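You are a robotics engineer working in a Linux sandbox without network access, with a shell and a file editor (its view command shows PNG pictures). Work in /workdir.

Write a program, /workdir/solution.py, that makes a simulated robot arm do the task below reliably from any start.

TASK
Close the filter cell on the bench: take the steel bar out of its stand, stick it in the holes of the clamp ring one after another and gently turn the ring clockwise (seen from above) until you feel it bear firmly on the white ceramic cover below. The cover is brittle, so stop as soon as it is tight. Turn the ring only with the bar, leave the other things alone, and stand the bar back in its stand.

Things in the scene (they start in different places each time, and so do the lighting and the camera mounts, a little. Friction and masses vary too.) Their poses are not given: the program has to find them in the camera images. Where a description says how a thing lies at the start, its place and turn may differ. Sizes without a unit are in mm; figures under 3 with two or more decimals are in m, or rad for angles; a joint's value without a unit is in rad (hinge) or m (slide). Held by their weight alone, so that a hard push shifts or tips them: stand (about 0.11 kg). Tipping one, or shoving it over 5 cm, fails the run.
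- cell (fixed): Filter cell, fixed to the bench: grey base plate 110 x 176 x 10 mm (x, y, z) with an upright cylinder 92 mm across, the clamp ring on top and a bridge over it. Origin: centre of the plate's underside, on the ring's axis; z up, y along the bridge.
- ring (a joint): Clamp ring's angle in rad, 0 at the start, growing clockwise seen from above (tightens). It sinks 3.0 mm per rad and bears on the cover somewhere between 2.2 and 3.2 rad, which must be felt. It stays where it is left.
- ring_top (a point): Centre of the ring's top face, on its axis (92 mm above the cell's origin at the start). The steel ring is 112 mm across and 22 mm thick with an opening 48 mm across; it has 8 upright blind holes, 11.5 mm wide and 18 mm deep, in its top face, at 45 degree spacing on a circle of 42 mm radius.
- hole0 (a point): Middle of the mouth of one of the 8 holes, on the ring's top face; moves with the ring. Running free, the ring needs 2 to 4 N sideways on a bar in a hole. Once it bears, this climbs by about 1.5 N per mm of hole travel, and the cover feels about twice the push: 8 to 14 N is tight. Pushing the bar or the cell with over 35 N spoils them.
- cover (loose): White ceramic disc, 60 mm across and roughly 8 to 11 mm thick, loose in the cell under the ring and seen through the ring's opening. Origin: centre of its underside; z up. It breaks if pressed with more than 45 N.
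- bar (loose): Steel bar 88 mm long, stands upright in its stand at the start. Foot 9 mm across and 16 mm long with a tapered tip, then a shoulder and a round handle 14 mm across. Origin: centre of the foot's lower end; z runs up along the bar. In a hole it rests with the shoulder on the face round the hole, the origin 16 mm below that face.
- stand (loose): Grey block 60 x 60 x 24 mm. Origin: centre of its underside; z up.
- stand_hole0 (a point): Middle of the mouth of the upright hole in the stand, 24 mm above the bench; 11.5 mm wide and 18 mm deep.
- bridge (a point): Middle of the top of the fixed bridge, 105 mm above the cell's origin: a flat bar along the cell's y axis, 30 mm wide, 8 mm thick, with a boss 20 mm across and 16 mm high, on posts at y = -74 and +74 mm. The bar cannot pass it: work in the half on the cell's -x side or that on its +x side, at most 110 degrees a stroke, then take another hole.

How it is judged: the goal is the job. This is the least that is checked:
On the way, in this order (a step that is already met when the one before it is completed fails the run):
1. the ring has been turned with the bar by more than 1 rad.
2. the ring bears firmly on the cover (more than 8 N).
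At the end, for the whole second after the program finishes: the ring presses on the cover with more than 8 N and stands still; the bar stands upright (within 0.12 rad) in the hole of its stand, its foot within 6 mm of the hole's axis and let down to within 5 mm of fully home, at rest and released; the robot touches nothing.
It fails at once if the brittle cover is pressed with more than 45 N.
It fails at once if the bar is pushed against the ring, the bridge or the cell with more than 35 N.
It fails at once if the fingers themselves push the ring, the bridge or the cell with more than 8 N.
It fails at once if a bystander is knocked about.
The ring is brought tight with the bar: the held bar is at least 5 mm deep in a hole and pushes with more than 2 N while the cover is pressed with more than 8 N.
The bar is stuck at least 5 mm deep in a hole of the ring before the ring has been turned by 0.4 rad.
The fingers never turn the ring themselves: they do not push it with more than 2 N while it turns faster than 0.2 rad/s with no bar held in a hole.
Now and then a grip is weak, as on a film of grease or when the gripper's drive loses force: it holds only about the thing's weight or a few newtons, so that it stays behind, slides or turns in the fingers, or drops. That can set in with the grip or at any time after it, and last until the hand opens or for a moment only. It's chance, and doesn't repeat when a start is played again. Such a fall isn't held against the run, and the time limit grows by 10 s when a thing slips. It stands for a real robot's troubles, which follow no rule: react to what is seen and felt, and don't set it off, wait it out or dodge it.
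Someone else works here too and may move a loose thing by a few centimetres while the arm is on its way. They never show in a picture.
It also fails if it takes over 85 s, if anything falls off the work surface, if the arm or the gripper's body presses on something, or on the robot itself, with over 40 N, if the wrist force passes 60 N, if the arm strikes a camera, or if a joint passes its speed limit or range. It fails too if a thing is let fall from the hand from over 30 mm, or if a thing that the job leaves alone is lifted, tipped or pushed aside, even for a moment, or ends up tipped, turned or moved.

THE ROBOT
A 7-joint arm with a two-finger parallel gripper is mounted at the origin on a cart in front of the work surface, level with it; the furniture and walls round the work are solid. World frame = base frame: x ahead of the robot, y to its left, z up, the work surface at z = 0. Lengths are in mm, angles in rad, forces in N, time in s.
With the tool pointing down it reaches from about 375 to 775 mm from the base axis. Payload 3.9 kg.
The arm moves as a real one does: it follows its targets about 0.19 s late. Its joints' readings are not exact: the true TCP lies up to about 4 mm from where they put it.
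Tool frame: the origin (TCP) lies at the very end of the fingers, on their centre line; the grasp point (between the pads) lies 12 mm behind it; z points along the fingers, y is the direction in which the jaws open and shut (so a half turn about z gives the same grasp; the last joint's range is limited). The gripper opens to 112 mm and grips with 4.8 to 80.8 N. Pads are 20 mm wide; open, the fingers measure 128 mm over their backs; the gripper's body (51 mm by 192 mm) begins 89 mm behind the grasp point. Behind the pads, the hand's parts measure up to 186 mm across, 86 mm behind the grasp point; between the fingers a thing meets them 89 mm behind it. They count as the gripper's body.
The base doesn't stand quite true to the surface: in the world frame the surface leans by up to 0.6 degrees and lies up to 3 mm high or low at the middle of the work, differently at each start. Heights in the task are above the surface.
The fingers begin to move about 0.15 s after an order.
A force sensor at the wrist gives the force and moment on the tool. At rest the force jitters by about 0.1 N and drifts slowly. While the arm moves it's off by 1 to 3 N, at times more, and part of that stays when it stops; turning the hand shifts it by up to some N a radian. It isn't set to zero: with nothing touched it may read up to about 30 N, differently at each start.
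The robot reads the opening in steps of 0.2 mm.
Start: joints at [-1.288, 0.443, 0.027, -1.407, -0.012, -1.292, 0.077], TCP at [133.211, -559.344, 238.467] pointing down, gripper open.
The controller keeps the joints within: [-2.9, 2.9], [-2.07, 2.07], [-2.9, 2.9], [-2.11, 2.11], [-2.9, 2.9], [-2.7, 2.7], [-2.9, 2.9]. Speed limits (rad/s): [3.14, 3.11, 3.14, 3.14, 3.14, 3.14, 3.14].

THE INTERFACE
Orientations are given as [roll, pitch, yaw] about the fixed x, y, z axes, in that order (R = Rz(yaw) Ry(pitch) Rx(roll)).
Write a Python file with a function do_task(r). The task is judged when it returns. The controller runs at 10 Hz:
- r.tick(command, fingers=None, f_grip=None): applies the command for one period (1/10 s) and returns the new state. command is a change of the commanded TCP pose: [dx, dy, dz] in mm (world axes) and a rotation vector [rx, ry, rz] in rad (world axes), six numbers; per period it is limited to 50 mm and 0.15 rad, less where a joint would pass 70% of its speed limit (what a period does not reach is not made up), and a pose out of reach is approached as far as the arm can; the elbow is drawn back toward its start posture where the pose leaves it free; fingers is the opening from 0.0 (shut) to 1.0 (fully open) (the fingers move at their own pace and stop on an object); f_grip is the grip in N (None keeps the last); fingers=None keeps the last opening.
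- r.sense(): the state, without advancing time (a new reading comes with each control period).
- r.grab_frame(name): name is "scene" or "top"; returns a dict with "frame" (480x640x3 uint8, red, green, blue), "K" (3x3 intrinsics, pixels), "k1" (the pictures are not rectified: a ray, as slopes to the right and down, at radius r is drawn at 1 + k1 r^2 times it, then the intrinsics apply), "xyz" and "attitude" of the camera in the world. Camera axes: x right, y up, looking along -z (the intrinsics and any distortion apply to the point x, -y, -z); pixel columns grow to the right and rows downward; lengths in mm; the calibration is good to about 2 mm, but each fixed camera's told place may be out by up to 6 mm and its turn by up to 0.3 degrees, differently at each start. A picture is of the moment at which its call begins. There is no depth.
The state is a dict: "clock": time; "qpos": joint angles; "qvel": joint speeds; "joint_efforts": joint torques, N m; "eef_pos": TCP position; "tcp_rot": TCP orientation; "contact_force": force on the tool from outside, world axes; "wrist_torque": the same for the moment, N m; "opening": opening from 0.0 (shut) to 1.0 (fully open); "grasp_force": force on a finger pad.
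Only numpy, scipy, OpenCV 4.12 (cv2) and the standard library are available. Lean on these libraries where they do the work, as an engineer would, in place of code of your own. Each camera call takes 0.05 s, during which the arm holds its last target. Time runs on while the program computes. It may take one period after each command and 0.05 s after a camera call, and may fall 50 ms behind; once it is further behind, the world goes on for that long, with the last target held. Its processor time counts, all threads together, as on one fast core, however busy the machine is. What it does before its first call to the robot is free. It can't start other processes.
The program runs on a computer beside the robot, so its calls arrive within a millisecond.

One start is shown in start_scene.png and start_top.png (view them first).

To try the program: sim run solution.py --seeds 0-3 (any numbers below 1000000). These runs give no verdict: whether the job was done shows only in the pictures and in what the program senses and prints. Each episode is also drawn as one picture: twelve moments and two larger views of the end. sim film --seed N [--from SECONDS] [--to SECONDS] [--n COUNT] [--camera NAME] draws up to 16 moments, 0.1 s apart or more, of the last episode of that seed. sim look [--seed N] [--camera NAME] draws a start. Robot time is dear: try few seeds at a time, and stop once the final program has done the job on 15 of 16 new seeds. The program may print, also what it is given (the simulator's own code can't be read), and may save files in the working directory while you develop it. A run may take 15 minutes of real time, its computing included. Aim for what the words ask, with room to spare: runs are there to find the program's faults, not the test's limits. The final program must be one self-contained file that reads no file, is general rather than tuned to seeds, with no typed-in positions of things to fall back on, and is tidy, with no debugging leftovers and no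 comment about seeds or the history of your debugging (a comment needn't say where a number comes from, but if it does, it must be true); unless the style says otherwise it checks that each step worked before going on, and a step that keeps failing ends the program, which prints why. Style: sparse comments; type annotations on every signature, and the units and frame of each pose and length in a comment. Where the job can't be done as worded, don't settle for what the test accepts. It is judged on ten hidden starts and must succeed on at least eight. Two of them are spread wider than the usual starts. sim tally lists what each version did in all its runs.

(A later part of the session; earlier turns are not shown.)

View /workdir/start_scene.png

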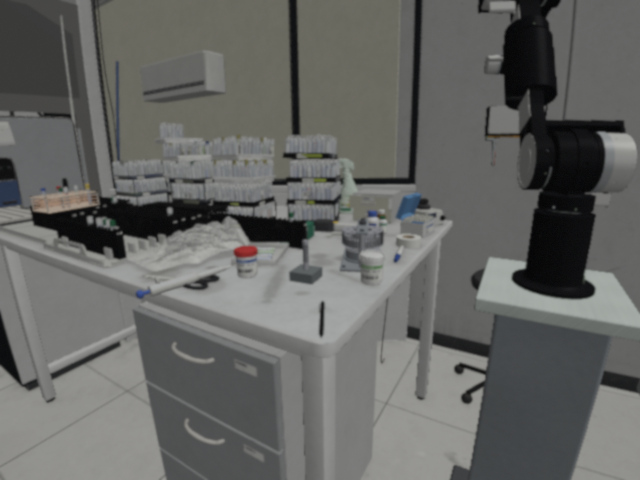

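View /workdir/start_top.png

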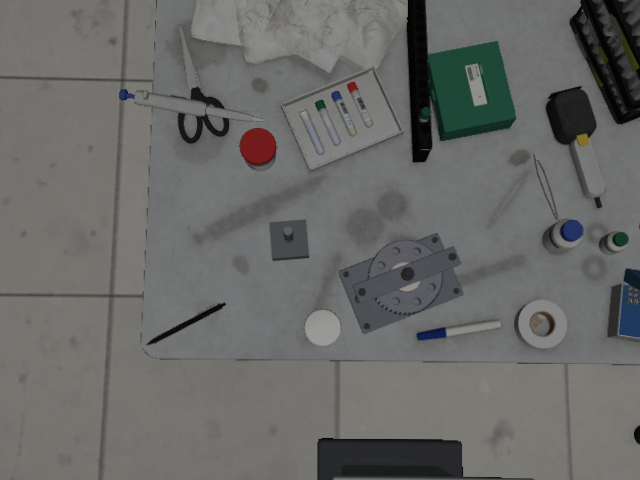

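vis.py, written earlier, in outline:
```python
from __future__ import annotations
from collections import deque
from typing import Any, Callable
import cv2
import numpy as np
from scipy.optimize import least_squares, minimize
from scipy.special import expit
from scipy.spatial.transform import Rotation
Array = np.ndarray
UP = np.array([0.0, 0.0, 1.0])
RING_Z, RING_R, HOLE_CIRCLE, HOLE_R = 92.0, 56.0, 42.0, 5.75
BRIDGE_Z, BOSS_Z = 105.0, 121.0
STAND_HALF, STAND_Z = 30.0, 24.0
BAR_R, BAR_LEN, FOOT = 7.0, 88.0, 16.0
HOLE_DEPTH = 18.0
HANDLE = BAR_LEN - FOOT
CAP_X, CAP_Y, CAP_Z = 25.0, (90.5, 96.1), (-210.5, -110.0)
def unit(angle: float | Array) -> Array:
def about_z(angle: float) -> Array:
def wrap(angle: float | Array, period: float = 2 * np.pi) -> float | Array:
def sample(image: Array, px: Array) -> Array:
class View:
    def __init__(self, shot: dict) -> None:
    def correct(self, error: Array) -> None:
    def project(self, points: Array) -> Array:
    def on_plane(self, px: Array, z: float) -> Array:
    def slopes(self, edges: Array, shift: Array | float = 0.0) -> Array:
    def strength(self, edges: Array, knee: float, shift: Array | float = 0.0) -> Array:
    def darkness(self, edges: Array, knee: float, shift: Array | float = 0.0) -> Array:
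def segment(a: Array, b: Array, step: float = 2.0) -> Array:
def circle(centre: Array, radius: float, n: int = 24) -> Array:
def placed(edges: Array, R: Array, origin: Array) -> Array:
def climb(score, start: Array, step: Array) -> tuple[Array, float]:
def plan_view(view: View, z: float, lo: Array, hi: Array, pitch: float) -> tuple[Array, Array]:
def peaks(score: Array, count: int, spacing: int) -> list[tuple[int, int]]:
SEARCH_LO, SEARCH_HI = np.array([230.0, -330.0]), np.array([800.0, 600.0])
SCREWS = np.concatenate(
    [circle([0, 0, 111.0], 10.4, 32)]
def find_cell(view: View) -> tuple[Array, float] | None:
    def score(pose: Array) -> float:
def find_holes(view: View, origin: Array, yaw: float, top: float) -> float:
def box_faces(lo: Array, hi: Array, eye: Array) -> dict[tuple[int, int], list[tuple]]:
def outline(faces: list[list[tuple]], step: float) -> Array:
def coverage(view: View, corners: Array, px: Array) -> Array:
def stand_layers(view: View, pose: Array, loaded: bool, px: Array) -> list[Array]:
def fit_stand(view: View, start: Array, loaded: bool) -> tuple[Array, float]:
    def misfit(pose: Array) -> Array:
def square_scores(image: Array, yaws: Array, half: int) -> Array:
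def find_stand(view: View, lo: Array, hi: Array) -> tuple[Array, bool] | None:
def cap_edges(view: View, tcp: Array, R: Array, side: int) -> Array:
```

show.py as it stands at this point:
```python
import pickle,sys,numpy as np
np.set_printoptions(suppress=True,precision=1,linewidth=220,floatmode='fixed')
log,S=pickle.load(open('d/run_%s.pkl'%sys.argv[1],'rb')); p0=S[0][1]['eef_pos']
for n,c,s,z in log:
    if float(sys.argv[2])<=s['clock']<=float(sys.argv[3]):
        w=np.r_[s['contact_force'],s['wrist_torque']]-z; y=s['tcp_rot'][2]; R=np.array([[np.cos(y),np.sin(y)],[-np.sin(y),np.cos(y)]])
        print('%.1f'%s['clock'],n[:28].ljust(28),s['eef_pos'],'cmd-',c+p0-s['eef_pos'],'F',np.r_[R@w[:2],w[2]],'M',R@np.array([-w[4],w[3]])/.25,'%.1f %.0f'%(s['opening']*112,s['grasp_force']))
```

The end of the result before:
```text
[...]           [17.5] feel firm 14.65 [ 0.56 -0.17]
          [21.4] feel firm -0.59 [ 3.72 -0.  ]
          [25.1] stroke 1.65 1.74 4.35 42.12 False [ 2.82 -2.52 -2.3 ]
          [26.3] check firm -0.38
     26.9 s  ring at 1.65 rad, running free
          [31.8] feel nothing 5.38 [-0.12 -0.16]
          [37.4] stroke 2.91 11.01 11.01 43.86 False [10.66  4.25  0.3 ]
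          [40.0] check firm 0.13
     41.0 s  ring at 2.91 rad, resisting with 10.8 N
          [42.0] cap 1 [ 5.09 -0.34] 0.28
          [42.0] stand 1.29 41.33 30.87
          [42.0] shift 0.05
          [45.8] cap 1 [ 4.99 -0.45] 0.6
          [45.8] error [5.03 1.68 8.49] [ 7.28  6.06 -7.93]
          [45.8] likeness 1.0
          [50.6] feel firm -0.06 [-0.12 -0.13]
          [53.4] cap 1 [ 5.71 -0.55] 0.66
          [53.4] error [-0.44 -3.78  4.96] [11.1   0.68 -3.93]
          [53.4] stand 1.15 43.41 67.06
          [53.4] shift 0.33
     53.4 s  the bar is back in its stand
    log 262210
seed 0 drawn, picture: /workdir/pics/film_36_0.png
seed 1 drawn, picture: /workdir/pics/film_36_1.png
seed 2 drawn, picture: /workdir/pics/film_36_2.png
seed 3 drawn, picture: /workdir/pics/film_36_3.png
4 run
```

```bash
cd /workdir; cat > caps.py <<'E'
import pickle,sys
import vis
from vis import *
np.set_printoptions(suppress=True,precision=2,linewidth=200)
vis.dbg=lambda *a:None
rows=[]
for key in sys.argv[1:]:
  log,S=pickle.load(open('d/run_%s.pkl'%key,'rb')); ims=[]
  for n,s,f in S[1:]:
    if n!='top': continue
    v=View(f); R=Rotation.from_euler('xyz',s['tcp_rot']).as_matrix()
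    for p,px in find_caps(v,s['eef_pos'],R):
        sh=px-v.project(p); side=int(np.sign((p-s['eef_pos'])@R[:,1]))
        e=cap_edges(v,s['eef_pos'],R,side)
        print(key,round(s['clock'],1),side,p,sh,(v.on_plane(px,p[2])-p)[:2],'tilt',R[:2,2]*1000, 'qv',np.abs(s['qvel']).max().round(3))
        c=px.astype(int); im=cv2.resize(cv2.getRectSubPix(f['frame'][...,::-1].copy(),(61,61),(float(c[0]),float(c[1]))),None,fx=4,fy=4,interpolation=cv2.INTER_CUBIC)
        for q in v.project(e[::2,0])+sh: cv2.circle(im,np.rint((q-c+30.5)*4-.5).astype(int),0,(0,0,255),1)
        ims.append(im)
  rows.append(np.hstack((ims+[ims[0]*0]*7)[:7]))
cv2.imwrite('d/crop.png',np.vstack(rows))
E
python3 caps.py 275018 285951 258356 262210; python3 show.py 285951 24 38
```

View /workdir/d/crop.png

```text
275018 4.6 1 [500.84  61.73 388.9 ] [ 2.05 -2.17] [ 2.63 -2.47] tilt [1.9 0.3] qv 0.12
275018 7.3 -1 [494.24 448.46 279.72] [ 2.04 -4.86] [ 6.45 -2.36] tilt [-1.7  -1.35] qv 0.069
275018 14.7 -1 [466.82  56.36 340.06] [ 1.55 -2.74] [ 3.43 -1.98] tilt [1.1  3.64] qv 0.018
275018 39.9 1 [470.7  -49.51 386.27] [ 1.43 -1.67] [ 2.   -1.75] tilt [ 0.74 -0.7 ] qv 0.01
275018 43.1 -1 [490.66 449.16 271.15] [ 4.07 -3.01] [ 4.02 -5.12] tilt [-1.61 -1.16] qv 0.053
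275018 43.1 1 [630.6  325.32 299.01] [ 2.79 -3.6 ] [ 4.92 -3.54] tilt [-1.61 -1.16] qv 0.053
275018 51.1 1 [591.2   96.76 386.06] [ 2.61 -2.35] [ 2.94 -3.17] tilt [0.79 1.56] qv 0.039
285951 4.4 1 [477.5   59.48 390.03] [-3.68  4.38] [-5.1   4.47] tilt [1.56 0.03] qv 0.135
285951 6.9 1 [600.2  256.77 309.29] [-2.37  3.68] [-4.79  3.06] tilt [-1.7  -1.22] qv 0.073
285951 13.7 -1 [492.91  97.44 340.44] [-3.8   3.18] [-3.88  4.78] tilt [1.53 1.38] qv 0.006
285951 38.1 1 [532.1  -88.18 384.35] [-4.6   5.06] [-5.98  5.72] tilt [ 0.88 -0.5 ] qv 0.009
285951 41.2 1 [597.98 257.99 300.75] [-2.39  3.6 ] [-4.73  3.11] tilt [-1.76 -1.08] qv 0.052
285951 49.2 1 [543.84  37.08 386.96] [-3.53  4.79] [-5.72  4.38] tilt [0.9  1.62] qv 0.039
258356 4.1 1 [488.39 -36.99 387.1 ] [ 1.21 -2.52] [ 3.05 -1.65] tilt [ 1.66 -0.01] qv 0.116
258356 7.0 1 [605.08 234.06 309.05] [ 1.42 -3.72] [ 5.04 -1.99] tilt [-0.67 -0.4 ] qv 0.07
258356 14.4 -1 [513.54 -13.11 338.24] [ 1.36 -3.22] [ 4.11 -1.96] tilt [-1.75  0.07] qv 0.044
258356 52.5 -1 [473.17 370.54 271.03] [ 1.08 -4.29] [ 5.79 -1.44] tilt [-2.07 -1.26] qv 0.048
258356 52.5 1 [601.7  234.93 299.88] [ 1.43 -3.72] [ 5.08 -2.02] tilt [-2.07 -1.26] qv 0.048
258356 60.4 1 [438.03 335.39 389.93] [ 1.18 -4.31] [ 5.18 -1.42] tilt [0.63 1.03] qv 0.023
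262210 4.2 1 [478.25   4.23 388.33] [4.96 0.03] [-0.12 -5.85] tilt [ 1.5  -0.02] qv 0.124
262210 7.0 -1 [466.86 430.53 280.29] [8.81 1.97] [ -2.79 -11.56] tilt [-0.15  0.01] qv 0.072
262210 7.0 1 [606.63 306.52 308.62] [ 5.16 -0.32] [ 0.35 -6.75] tilt [-0.15  0.01] qv 0.072
262210 14.3 -1 [528.34  50.83 340.32] [ 4.87 -0.76] [ 0.88 -6.12] tilt [1.94 1.42] qv 0.031
262210 45.8 -1 [466.37 433.82 271.26] [9.09 2.18] [ -3.08 -12.02] tilt [-1.63 -1.36] qv 0.075
262210 45.8 1 [606.2  309.88 299.55] [ 4.99 -0.45] [ 0.53 -6.58] tilt [-1.63 -1.36] qv 0.075
262210 53.4 1 [435.71 401.64 388.25] [ 5.71 -0.55] [ 0.56 -6.7 ] tilt [0.51 0.69] qv 0.021
24.1 glide<pull_out<tighten       [559.3 -27.4 135.3] cmd- [0.9 0.6 9.3] F [ 4.1 -0.1 -2.1] M [2.0 1.3] 13.0 45
24.2 glide<pull_out<tighten       [558.9 -27.1 140.6] cmd- [1.3 0.4 5.6] F [ 1.9 -1.5  0.9] M [-0.1  0.1] 13.0 45
24.3 glide<tighten<run            [559.5 -27.0 144.3] cmd- [0.8 0.8 2.0] F [ 2.6 -0.9  0.9] M [-0.0  0.2] 13.0 45
24.4 glide<tighten<run            [559.8 -26.9 146.0] cmd- [0.5 2.1 0.3] F [ 2.7 -1.3  0.0] M [-0.1  0.2] 13.0 45
24.5 glide<tighten<run            [560.5 -26.0 146.8] cmd- [-0.1  3.7 -0.5] F [ 2.7 -1.3  0.3] M [-0.1  0.2] 13.0 45
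24.6 glide<tighten<run            [562.0 -24.3 147.8] cmd- [-1.5  5.1 -1.6] F [ 1.9 -1.5 -0.0] M [-0.1  0.2] 13.0 45
24.7 glide<tighten<run            [563.4 -21.8 148.8] cmd- [-2.7  6.3 -2.6] F [ 1.8 -0.8 -0.3] M [-0.0  0.2] 13.0 45
24.8 glide<tighten<run            [563.2 -18.7 148.9] cmd- [-2.4  7.4 -2.6] F [ 2.6  0.0 -0.9] M [-0.0  0.1] 13.0 45
24.9 glide<tighten<run            [563.0 -15.0 148.8] cmd- [-2.0  8.3 -2.6] F [ 2.3 -1.1  0.5] M [-0.0  0.2] 13.0 45
25.0 glide<tighten<run            [562.9 -10.8 148.9] cmd- [-1.7  9.0 -2.6] F [ 2.1 -1.4 -0.8] M [-0.1  0.1] 13.0 45
25.1 glide<tighten<run            [562.8  -6.2 148.9] cmd- [-1.4  9.4 -2.6] F [ 1.3 -1.2  0.1] M [-0.1  0.2] 13.0 45
25.2 glide<tighten<run            [562.8  -1.5 148.9] cmd- [-1.3  9.6 -2.6] F [ 1.8 -0.9  0.3] M [-0.0  0.1] 13.0 45
25.3 glide<tighten<run            [562.9   3.4 148.9] cmd- [-1.2  9.6 -2.6] F [ 1.3 -1.3  0.3] M [-0.0  0.1] 13.0 45
25.4 glide<tighten<run            [563.1   8.3 148.9] cmd- [-1.2  9.3 -2.6] F [ 0.8 -0.7 -0.5] M [-0.0  0.1] 13.0 45
25.5 glide<tighten<run            [563.4  13.1 148.9] cmd- [-1.3  8.7 -2.7] F [ 0.2 -1.1 -0.1] M [-0.0  0.1] 13.0 45
25.6 glide<tighten<run            [563.6  17.6 149.0] cmd- [-1.4  8.0 -2.7] F [ 0.4 -0.9 -0.4] M [-0.0  0.1] 13.0 45
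25.7 glide<tighten<run            [563.9  21.7 149.0] cmd- [-1.6  6.9 -2.7] F [ 0.3 -0.7 -0.0] M [0.0 0.1] 13.0 45
25.8 glide<tighten<run            [564.2  25.4 149.0] cmd- [-1.8  5.7 -2.7] F [-0.1 -0.2 -0.5] M [-0.0  0.0] 13.0 45
25.9 glide<tighten<run            [564.5  28.4 149.0] cmd- [-2.0  4.2 -2.8] F [ 0.3 -0.1  0.4] M [0.0 0.1] 13.0 45
26.0 glide<tighten<run            [564.6  30.6 149.0] cmd- [-2.1  2.4 -2.8] F [ 0.3 -0.4  0.7] M [0.1 0.1] 13.0 45
26.1 wait<settle<tighten          [564.7  31.0 149.0] cmd- [-2.2  2.0 -2.8] F [ 0.3 -1.2  0.1] M [-0.1 -0.0] 13.0 45
26.2 wait<settle<tighten          [564.7  31.4 149.1] cmd- [-2.2  1.7 -2.8] F [-0.1  0.0 -0.1] M [0.1 0.1] 13.0 45
26.3 wait<settle<tighten          [564.3  30.9 149.1] cmd- [-1.8  2.2 -2.9] F [ 0.1 -0.6 -0.0] M [-0.0 -0.1] 13.0 45
26.4 settle<tighten<run           [563.2  31.0 149.0] cmd- [-0.7  2.1 -2.8] F [-0.0 -0.2 -0.2] M [-0.0  0.0] 13.0 45
26.5 settle<tighten<run           [562.5  31.6 149.0] cmd- [-0.0  1.5 -2.7] F [-0.1 -0.2  0.1] M [0.0 0.0] 13.0 45
26.6 settle<tighten<run           [561.9  32.1 149.0] cmd- [ 0.6  0.9 -2.7] F [-0.4 -0.2 -0.2] M [-0.0  0.0] 13.0 45
26.7 settle<tighten<run           [561.2  32.3 148.4] cmd- [ 1.3  0.7 -2.1] F [-0.1 -0.3  0.5] M [-0.0 -0.0] 13.0 45
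26.8 settle<tighten<run           [560.6  32.4 147.1] cmd- [ 2.0  0.6 -0.9] F [-0.5 -0.1  0.1] M [-0.1  0.0] 13.0 45
26.9 feel_down<insert<tighten     [561.1  32.6 146.8] cmd- [ 1.6  0.5 -1.9] F [0.1 0.1 0.3] M [-0.0  0.0] 13.0 45
27.0 feel_down<insert<tighten     [562.0  32.7 146.2] cmd- [ 0.8  0.4 -2.8] F [0.1 0.2 0.2] M [ 0.0 -0.0] 13.0 45
27.1 feel_down<insert<tighten     [562.3  32.7 145.0] cmd- [ 0.5  0.4 -2.5] F [0.4 0.4 0.2] M [0.1 0.0] 13.0 45
27.2 feel_down<insert<tighten     [562.5  32.7 143.9] cmd- [ 0.3  0.4 -2.3] F [ 0.3 -0.2 -0.1] M [ 0.0 -0.0] 13.0 45
27.3 feel_down<insert<tighten     [562.7  32.7 143.0] cmd- [ 0.2  0.4 -2.2] F [-0.1 -0.0 -0.0] M [ 0.0 -0.0] 13.0 45
27.4 feel_down<insert<tighten     [562.8  32.7 142.1] cmd- [ 0.1  0.4 -2.3] F [ 0.0  0.1 -0.0] M [-0.0 -0.0] 13.0 45
27.5 feel_down<insert<tighten     [562.8  32.7 141.2] cmd- [ 0.0  0.4 -2.3] F [-0.0  0.3 -0.3] M [0.0 0.0] 13.0 45
27.6 feel_down<insert<tighten     [562.8  32.8 140.4] cmd- [-0.0  0.3 -2.3] F [ 0.2 -0.1 -0.0] M [0.0 0.0] 13.0 45
27.7 feel_down<insert<tighten     [562.8  32.7 139.5] cmd- [-0.1  0.4 -2.3] F [-0.1  0.0 -0.1] M [-0.0  0.0] 13.0 45
27.8 feel_down<insert<tighten     [562.9  32.8 138.6] cmd- [-0.1  0.3 -2.3] F [-0.0  0.2  0.2] M [0.0 0.0] 13.0 45
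27.9 feel_down<insert<tighten     [562.9  32.7 137.7] cmd- [-0.2  0.4 -2.4] F [0.3 0.2 0.2] M [ 0.0 -0.0] 13.0 45
28.0 feel_down<insert<tighten     [563.0  32.8 136.9] cmd- [-0.3  0.3 -2.4] F [0.4 0.3 0.3] M [ 0.0 -0.0] 13.0 45
28.1 feel_down<insert<tighten     [563.1  32.8 136.1] cmd- [-0.4  0.3 -2.5] F [0.4 0.1 0.1] M [ 0.1 -0.0] 13.0 45
28.2 feel_down<insert<tighten     [563.2  32.8 135.3] cmd- [-0.6  0.3 -2.6] F [0.5 0.1 0.1] M [0.0 0.0] 13.0 45
28.3 feel_down<insert<tighten     [563.3  32.8 134.5] cmd- [-0.8  0.3 -2.7] F [0.1 0.0 0.0] M [ 0.0 -0.0] 13.0 45
28.4 feel_down<insert<tighten     [563.4  32.8 133.7] cmd- [-1.0  0.3 -2.8] F [ 0.4 -0.4 -0.0] M [-0.0 -0.0] 13.0 45
28.5 feel_down<insert<tighten     [563.6  32.8 133.0] cmd- [-1.3  0.2 -3.0] F [ 0.1 -0.2  0.1] M [-0.0  0.0] 13.0 45
28.6 feel_down<insert<tighten     [563.8  32.9 132.2] cmd- [-1.6  0.2 -3.2] F [ 0.0 -0.3  0.0] M [-0.0 -0.0] 13.0 45
28.7 feel_down<insert<tighten     [564.0  32.9 131.5] cmd- [-2.0  0.2 -2.7] F [ 0.5 -0.4  0.1] M [ 0.1 -0.1] 13.0 45
28.8 feel_down<insert<tighten     [563.2  32.9 130.5] cmd- [-1.3  0.2 -1.7] F [ 0.2  0.0 -0.0] M [-0.0 -0.0] 13.0 45
28.9 feel_down<insert<tighten     [562.6  32.8 129.9] cmd- [-0.8  0.3 -1.1] F [0.3 0.0 0.1] M [0.0 0.0] 13.0 45
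29.0 feel_down<insert<tighten     [562.3  32.8 129.7] cmd- [-0.5  0.3 -0.9] F [ 0.4 -0.0 -0.1] M [-0.0  0.0] 13.0 45
29.1 stroke<tighten<run           [562.1  32.7 129.5] cmd- [-0.3  0.4 -0.8] F [ 0.7 -0.3  0.0] M [ 0.3 -0.4] 13.0 45
29.2 stroke<tighten<run           [562.0  32.7 129.4] cmd- [ 0.0  0.2 -0.7] F [ 1.4 -0.6  0.6] M [ 0.8 -0.8] 13.0 45
29.3 stroke<tighten<run           [561.8  32.6 129.2] cmd- [ 0.9 -0.4 -0.4] F [ 2.1 -1.2  1.7] M [ 1.9 -1.5] 13.0 45
29.4 stroke<tighten<run           [561.3  32.2 128.6] cmd- [ 2.4 -1.2  0.2] F [ 3.0 -1.6  2.9] M [ 3.2 -1.7] 13.0 45
29.5 stroke<tighten<run           [561.9  32.0 128.3] cmd- [ 3.1 -2.5  0.5] F [1.5 0.8 0.4] M [1.2 0.8] 13.0 45
29.6 stroke<tighten<run           [563.6  30.4 128.2] cmd- [ 2.8 -2.9  0.6] F [ 1.5 -0.5 -0.0] M [0.6 0.4] 13.0 45
29.7 stroke<tighten<run           [564.1  29.9 128.1] cmd- [ 3.5 -4.4  0.6] F [1.5 4.0 2.2] M [0.7 4.7] 13.0 45
29.8 stroke<tighten<run           [565.3  28.5 128.0] cmd- [ 3.5 -5.1  0.6] F [0.6 4.2 1.3] M [0.7 4.4] 13.0 45
29.9 stroke<tighten<run           [566.7  26.5 127.8] cmd- [ 3.2 -5.3  0.7] F [1.8 3.6 1.3] M [0.9 4.3] 13.0 45
30.0 stroke<tighten<run           [567.9  24.5 127.7] cmd- [ 2.9 -5.5  0.7] F [ 2.1  3.6 -0.2] M [1.0 4.3] 13.0 45
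30.1 stroke<tighten<run           [569.0  22.4 127.5] cmd- [ 2.5 -5.7  0.6] F [1.6 3.7 0.3] M [1.1 4.4] 13.0 45
30.2 stroke<tighten<run           [570.1  20.3 127.3] cmd- [ 2.2 -5.9  0.7] F [ 1.0  3.8 -0.5] M [1.2 4.4] 13.0 45
30.3 stroke<tighten<run           [570.9  18.1 127.1] cmd- [ 1.8 -6.0  0.7] F [ 1.5  3.7 -0.6] M [1.2 4.5] 13.0 45
30.4 stroke<tighten<run           [571.7  15.8 127.0] cmd- [ 1.2 -4.8  0.7] F [ 2.6  3.5 -0.8] M [1.3 4.4] 13.0 45
30.5 stroke<tighten<run           [572.3  13.7 126.8] cmd- [ 0.8 -3.9  0.7] F [ 2.2  2.8 -1.2] M [1.2 4.0] 13.0 45
30.6 stroke<tighten<run           [572.5  12.2 126.8] cmd- [ 0.7 -3.4  0.6] F [ 2.2  3.4 -2.0] M [1.4 4.4] 13.0 45
30.7 stroke<tighten<run           [572.8  10.8 126.9] cmd- [ 0.6 -3.1  0.3] F [ 2.0  3.8 -3.4] M [1.4 4.7] 13.0 45
30.8 stroke<tighten<run           [573.0   9.2 127.1] cmd- [ 0.4 -2.7 -0.0] F [ 1.6  3.7 -3.9] M [1.4 4.7] 13.0 45
30.9 stroke<tighten<run           [573.2   7.7 127.4] cmd- [ 0.2 -2.2 -0.4] F [ 1.7  3.2 -3.2] M [1.2 4.6] 13.0 45
31.0 stroke<tighten<run           [573.4   6.4 127.5] cmd- [ 0.1 -2.0 -0.6] F [ 2.1  3.2 -3.7] M [1.0 4.5] 13.0 45
31.1 stroke<tighten<run           [573.5   5.2 127.5] cmd- [-0.0 -2.0 -0.7] F [ 1.5  3.4 -3.5] M [0.9 4.5] 13.0 45
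31.2 stroke<tighten<run           [573.5   4.1 127.5] cmd- [-0.1 -2.0 -0.8] F [ 1.3  3.3 -3.6] M [0.8 4.6] 13.0 45
31.3 stroke<tighten<run           [573.5   3.0 127.4] cmd- [-0.1 -2.0 -0.8] F [ 1.7  3.4 -2.9] M [0.8 4.5] 13.0 45
31.4 stroke<tighten<run           [573.5   2.0 127.3] cmd- [-0.2 -2.0 -0.8] F [ 1.7  3.2 -2.7] M [0.8 4.5] 13.0 45
31.5 stroke<tighten<run           [573.4   1.0 127.3] cmd- [-0.3 -2.1 -0.8] F [ 1.9  3.3 -3.0] M [1.0 4.6] 13.0 45
31.6 stroke<tighten<run           [573.3   0.1 127.2] cmd- [-0.3 -2.3 -0.8] F [ 2.3  3.7 -2.9] M [1.2 5.0] 13.0 45
31.7 stroke<tighten<run           [573.2  -0.7 127.2] cmd- [-0.4 -2.7 -0.8] F [ 2.7  4.0 -3.6] M [1.4 5.6] 13.0 45
31.8 stroke<tighten<run           [573.0  -1.4 127.2] cmd- [-0.5 -3.0 -0.9] F [ 2.8  4.9 -3.2] M [1.8 6.3] 13.0 45
31.9 stroke<tighten<run           [572.9  -2.0 127.1] cmd- [-0.4 -2.8 -0.9] F [ 2.6  5.1 -3.0] M [2.0 7.0] 13.0 45
32.0 stroke<tighten<run           [572.9  -2.2 127.2] cmd- [-0.4 -3.0 -1.0] F [ 3.0  5.8 -3.3] M [2.0 7.0] 13.0 45
32.1 stroke<tighten<run           [572.9  -2.2 127.2] cmd- [-0.5 -3.4 -1.0] F [ 3.2  5.5 -2.9] M [2.1 7.1] 13.0 45
32.2 stroke<tighten<run           [572.9  -2.2 127.2] cmd- [-0.5 -3.8 -1.0] F [ 2.9  5.5 -2.8] M [2.0 7.1] 13.0 45
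32.3 stroke<tighten<run           [572.9  -2.8 127.1] cmd- [-0.6 -3.6 -1.0] F [ 2.2  6.4 -3.0] M [1.5 8.3] 13.0 45
32.4 stroke<tighten<run           [572.9  -3.6 127.1] cmd- [-0.7 -3.2 -1.0] F [ 1.5  7.6 -3.1] M [0.8 9.3] 13.3 45
32.5 stroke<tighten<run           [572.9  -4.3 127.1] cmd- [-0.8 -2.9 -1.0] F [ 1.1  7.7 -3.0] M [0.2 9.4] 13.3 45
32.6 stroke<tighten<run           [572.9  -4.3 127.0] cmd- [-1.0 -3.2 -1.0] F [ 1.1  7.5 -0.8] M [-0.2  9.4] 13.3 45
32.7 stroke<tighten<run           [573.0  -4.4 126.9] cmd- [-1.2 -3.5 -0.9] F [0.8 7.7 1.6] M [-0.6  9.6] 13.3 45
32.8 stroke<tighten<run           [573.1  -4.5 126.8] cmd- [-1.4 -3.8 -0.8] F [0.0 7.9 4.0] M [-0.9  9.8] 13.3 45
32.9 stroke<tighten<run           [573.2  -4.6 126.8] cmd- [-1.6 -4.1 -0.7] F [0.1 7.7 5.2] M [-1.2  9.6] 13.3 45
33.0 stroke<tighten<run           [573.3  -4.9 126.7] cmd- [-1.8 -4.2 -0.7] F [-0.3  8.3  6.1] M [-1.8 10.1] 13.3 45
33.1 stroke<tighten<run           [573.3  -5.2 126.6] cmd- [-2.1 -4.3 -0.6] F [-0.9  8.0  6.7] M [-2.3 10.2] 13.3 45
33.2 stroke<tighten<run           [573.4  -5.4 126.6] cmd- [-2.3 -4.5 -0.6] F [-1.3  8.5  7.1] M [-2.6 10.3] 13.3 45
33.3 stroke<tighten<run           [573.4  -5.6 126.4] cmd- [-2.6 -4.6 -0.5] F [-0.3  9.0  7.8] M [-2.2 10.9] 13.3 45
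33.4 stroke<tighten<run           [573.2  -5.8 126.1] cmd- [-2.3 -4.4 -0.1] F [0.1 9.3 7.4] M [-1.3 11.3] 13.3 45
33.5 stroke<tighten<run           [573.0  -6.0 125.8] cmd- [-2.1 -4.2  0.1] F [0.6 9.6 7.2] M [-0.9 11.6] 13.3 45
33.6 stroke<tighten<run           [572.9  -6.0 125.4] cmd- [-2.1 -4.2  0.5] F [-0.0  9.7  7.3] M [-1.1 11.6] 13.3 45
33.7 stroke<tighten<run           [572.9  -6.0 125.2] cmd- [-1.9 -3.5  0.7] F [0.5 9.5 6.1] M [-0.9 11.5] 13.3 45
33.8 stroke<tighten<run           [572.9  -6.0 125.2] cmd- [-1.7 -2.9  0.7] F [0.6 8.8 5.3] M [-0.7 10.8] 13.3 45
33.9 stroke<tighten<run           [572.9  -5.8 125.2] cmd- [-1.5 -2.3  0.8] F [0.6 8.1 5.6] M [-0.8  9.8] 13.3 45
34.0 stroke<tighten<run           [573.0  -5.7 125.2] cmd- [-1.4 -1.8  0.8] F [0.7 6.9 5.6] M [-0.9  8.8] 13.3 45
34.1 stroke<tighten<run           [573.0  -5.6 125.1] cmd- [-1.3 -1.2  0.8] F [0.9 6.0 4.8] M [-0.6  7.8] 13.0 45
34.2 stroke<tighten<run           [572.9  -5.4 125.0] cmd- [-1.1 -0.7  1.0] F [0.9 4.9 4.0] M [-0.5  6.7] 13.0 45
34.3 stroke<tighten<run           [573.0  -5.2 124.9] cmd- [-1.0 -0.2  1.1] F [1.1 4.0 3.5] M [-0.4  5.6] 13.0 45
34.4 stroke<tighten<run           [572.8  -5.1 124.7] cmd- [-0.6  0.4  1.2] F [2.3 3.9 3.0] M [0.9 5.7] 13.0 45
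34.5 stroke<tighten<run           [572.6  -5.0 124.9] cmd- [-0.3  0.9  1.0] F [ 3.0  3.0 -1.0] M [1.8 4.6] 13.0 45
34.6 stroke<tighten<run           [572.3  -4.8 125.1] cmd- [0.2 1.5 0.8] F [ 3.7  2.5 -3.4] M [2.5 4.1] 13.0 45
34.7 stroke<tighten<run           [572.3  -4.7 125.7] cmd- [0.4 2.0 0.2] F [ 3.8  1.9 -2.8] M [2.4 3.2] 13.0 45
34.8 stroke<tighten<run           [572.4  -4.5 126.2] cmd- [ 0.4  2.5 -0.3] F [ 3.2  0.2 -2.1] M [2.0 1.9] 13.0 45
34.9 stroke<tighten<run           [572.5  -4.3 126.6] cmd- [ 0.4  2.9 -0.7] F [ 3.2 -0.9 -1.0] M [1.6 0.3] 13.0 45
35.0 stroke<tighten<run           [572.7  -3.8 126.8] cmd- [-0.2  0.3 -0.8] F [ 2.9 -1.5  0.2] M [ 1.3 -0.3] 13.0 45
35.1 feel_down<check_grip<tighten [572.6  -3.6 126.8] cmd- [-0.1  0.1 -1.7] F [ 3.5 -0.7  0.2] M [2.0 0.5] 13.0 45
35.2 feel_down<check_grip<tighten [572.6  -3.8 126.6] cmd- [ 0.1  0.3 -2.4] F [ 3.0 -0.6  1.4] M [1.7 0.7] 13.0 45
35.3 feel_down<check_grip<tighten [572.6  -3.9 126.0] cmd- [ 0.2  0.4 -2.8] F [ 2.8 -0.6  1.0] M [1.4 0.6] 13.0 45
35.4 feel_down<check_grip<tighten [572.7  -3.9 125.5] cmd- [ 0.3  0.4 -3.2] F [ 2.4 -0.7  0.7] M [1.0 0.4] 13.0 45
35.5 feel_down<check_grip<tighten [572.8  -3.9 125.1] cmd- [ 0.2  0.4 -3.6] F [ 2.0 -0.8  0.6] M [0.6 0.2] 13.0 45
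35.6 feel_down<check_grip<tighten [572.9  -3.8 124.6] cmd- [ 0.2  0.3 -4.1] F [ 1.6 -1.0  0.3] M [0.1 0.2] 13.0 45
35.7 feel_down<check_grip<tighten [573.2  -3.7 124.2] cmd- [-0.0  0.2 -4.5] F [ 1.3 -0.9  0.1] M [-0.0  0.2] 13.0 45
35.8 feel_down<check_grip<tighten [573.6  -3.7 123.8] cmd- [-0.4  0.2 -5.0] F [ 1.5 -0.9  0.6] M [0.0 0.2] 13.0 45
35.9 feel_down<check_grip<tighten [573.6  -3.8 122.2] cmd- [-0.4  0.3 -4.3] F [ 1.3 -0.5  0.2] M [-0.0  0.2] 13.0 45
36.0 feel_down<check_grip<tighten [573.9  -3.9 121.4] cmd- [-0.7  0.4 -3.9] F [ 0.4 -0.4 14.9] M [-1.2  0.7] 13.0 45
36.1 feel_down<check_grip<tighten [574.1  -4.0 121.3] cmd- [-1.0  0.5  0.0] F [-0.1 -0.5 14.9] M [-1.8  0.4] 13.0 45
36.2 glide<pull_out<tighten       [574.2  -4.0 121.3] cmd- [-1.0  0.6  1.7] F [-0.5 -0.5 15.8] M [-2.1  0.3] 13.0 45
36.3 glide<pull_out<tighten       [574.2  -4.0 121.3] cmd- [-1.1  0.5  5.8] F [ 0.5  0.2 16.5] M [-0.9  1.1] 13.0 45
36.4 glide<pull_out<tighten       [573.8  -3.9 121.4] cmd- [-0.6  0.4 11.0] F [3.9 0.7 9.4] M [2.5 1.9] 13.0 45
36.5 glide<pull_out<tighten       [572.3  -3.8 122.7] cmd- [ 0.9  0.3 14.9] F [ 5.6 -0.1 -3.1] M [4.6 1.4] 13.0 45
36.6 glide<pull_out<tighten       [572.1  -4.1 128.4] cmd- [ 1.0  0.6 13.3] F [ 4.9  0.1 -2.7] M [3.9 1.0] 13.0 45
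36.7 glide<pull_out<tighten       [572.1  -4.1 135.2] cmd- [1.1 0.6 8.1] F [ 2.8 -0.8  0.4] M [1.0 0.4] 13.0 45
36.8 wait<settle<tighten          [571.7  -3.9 140.1] cmd- [1.5 0.4 3.3] F [ 1.4 -1.0  0.4] M [-0.0  0.2] 13.0 45
36.9 wait<settle<tighten          [572.4  -3.8 142.5] cmd- [0.8 0.4 0.9] F [ 1.4 -1.1  0.0] M [-0.0  0.2] 13.0 45
37.0 wait<settle<tighten          [572.7  -3.8 143.3] cmd- [0.5 0.3 0.1] F [ 1.4 -0.9  0.5] M [-0.0  0.2] 13.0 45
37.1 settle<tighten<run           [572.8  -3.8 143.6] cmd- [ 0.3  0.4 -0.2] F [ 1.4 -1.2  0.2] M [0.0 0.2] 13.0 45
37.2 glide<put_back<run           [572.9  -3.9 143.8] cmd- [0.3 0.4 3.4] F [  1.4 -10.7  -7.2] M [  1.1 -11.4] 13.0 45
37.3 glide<put_back<run           [572.8  -3.8 145.5] cmd- [ 0.4  0.3 11.2] F [  0.9 -10.5  -7.7] M [  1.1 -11.4] 13.0 45
37.4 glide<put_back<run           [572.8  -3.8 151.0] cmd- [ 0.4  0.3 18.2] F [  1.1 -10.0  -7.5] M [  1.1 -11.4] 13.0 45
37.5 glide<put_back<run           [573.1  -3.8 160.5] cmd- [ 0.1  0.4 21.1] F [  1.9 -10.2  -6.8] M [  1.1 -11.4] 13.0 45
37.6 glide<put_back<run           [573.4  -3.8 172.1] cmd- [-0.2  0.3 19.0] F [ 1.1 -9.5 -7.1] M [  1.1 -11.4] 13.0 45
37.7 glide<put_back<run           [573.6  -3.8 183.1] cmd- [-0.5  0.3 11.9] F [  1.9 -10.5  -6.9] M [  1.1 -11.4] 13.0 45
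37.8 wait<settle<uncover          [573.7  -3.8 190.7] cmd- [-0.5  0.3  4.3] F [  2.0 -10.5  -7.2] M [  1.1 -11.4] 13.0 45
37.9 wait<settle<uncover          [573.5  -3.8 194.1] cmd- [-0.4  0.4  0.9] F [  1.5 -10.5  -6.9] M [  1.1 -11.4] 13.0 45
38.0 wait<settle<uncover          [573.2  -3.8 195.0] cmd- [-0.1  0.3  0.0] F [  1.3 -10.3  -7.0] M [  1.1 -11.4] 13.0 45
```

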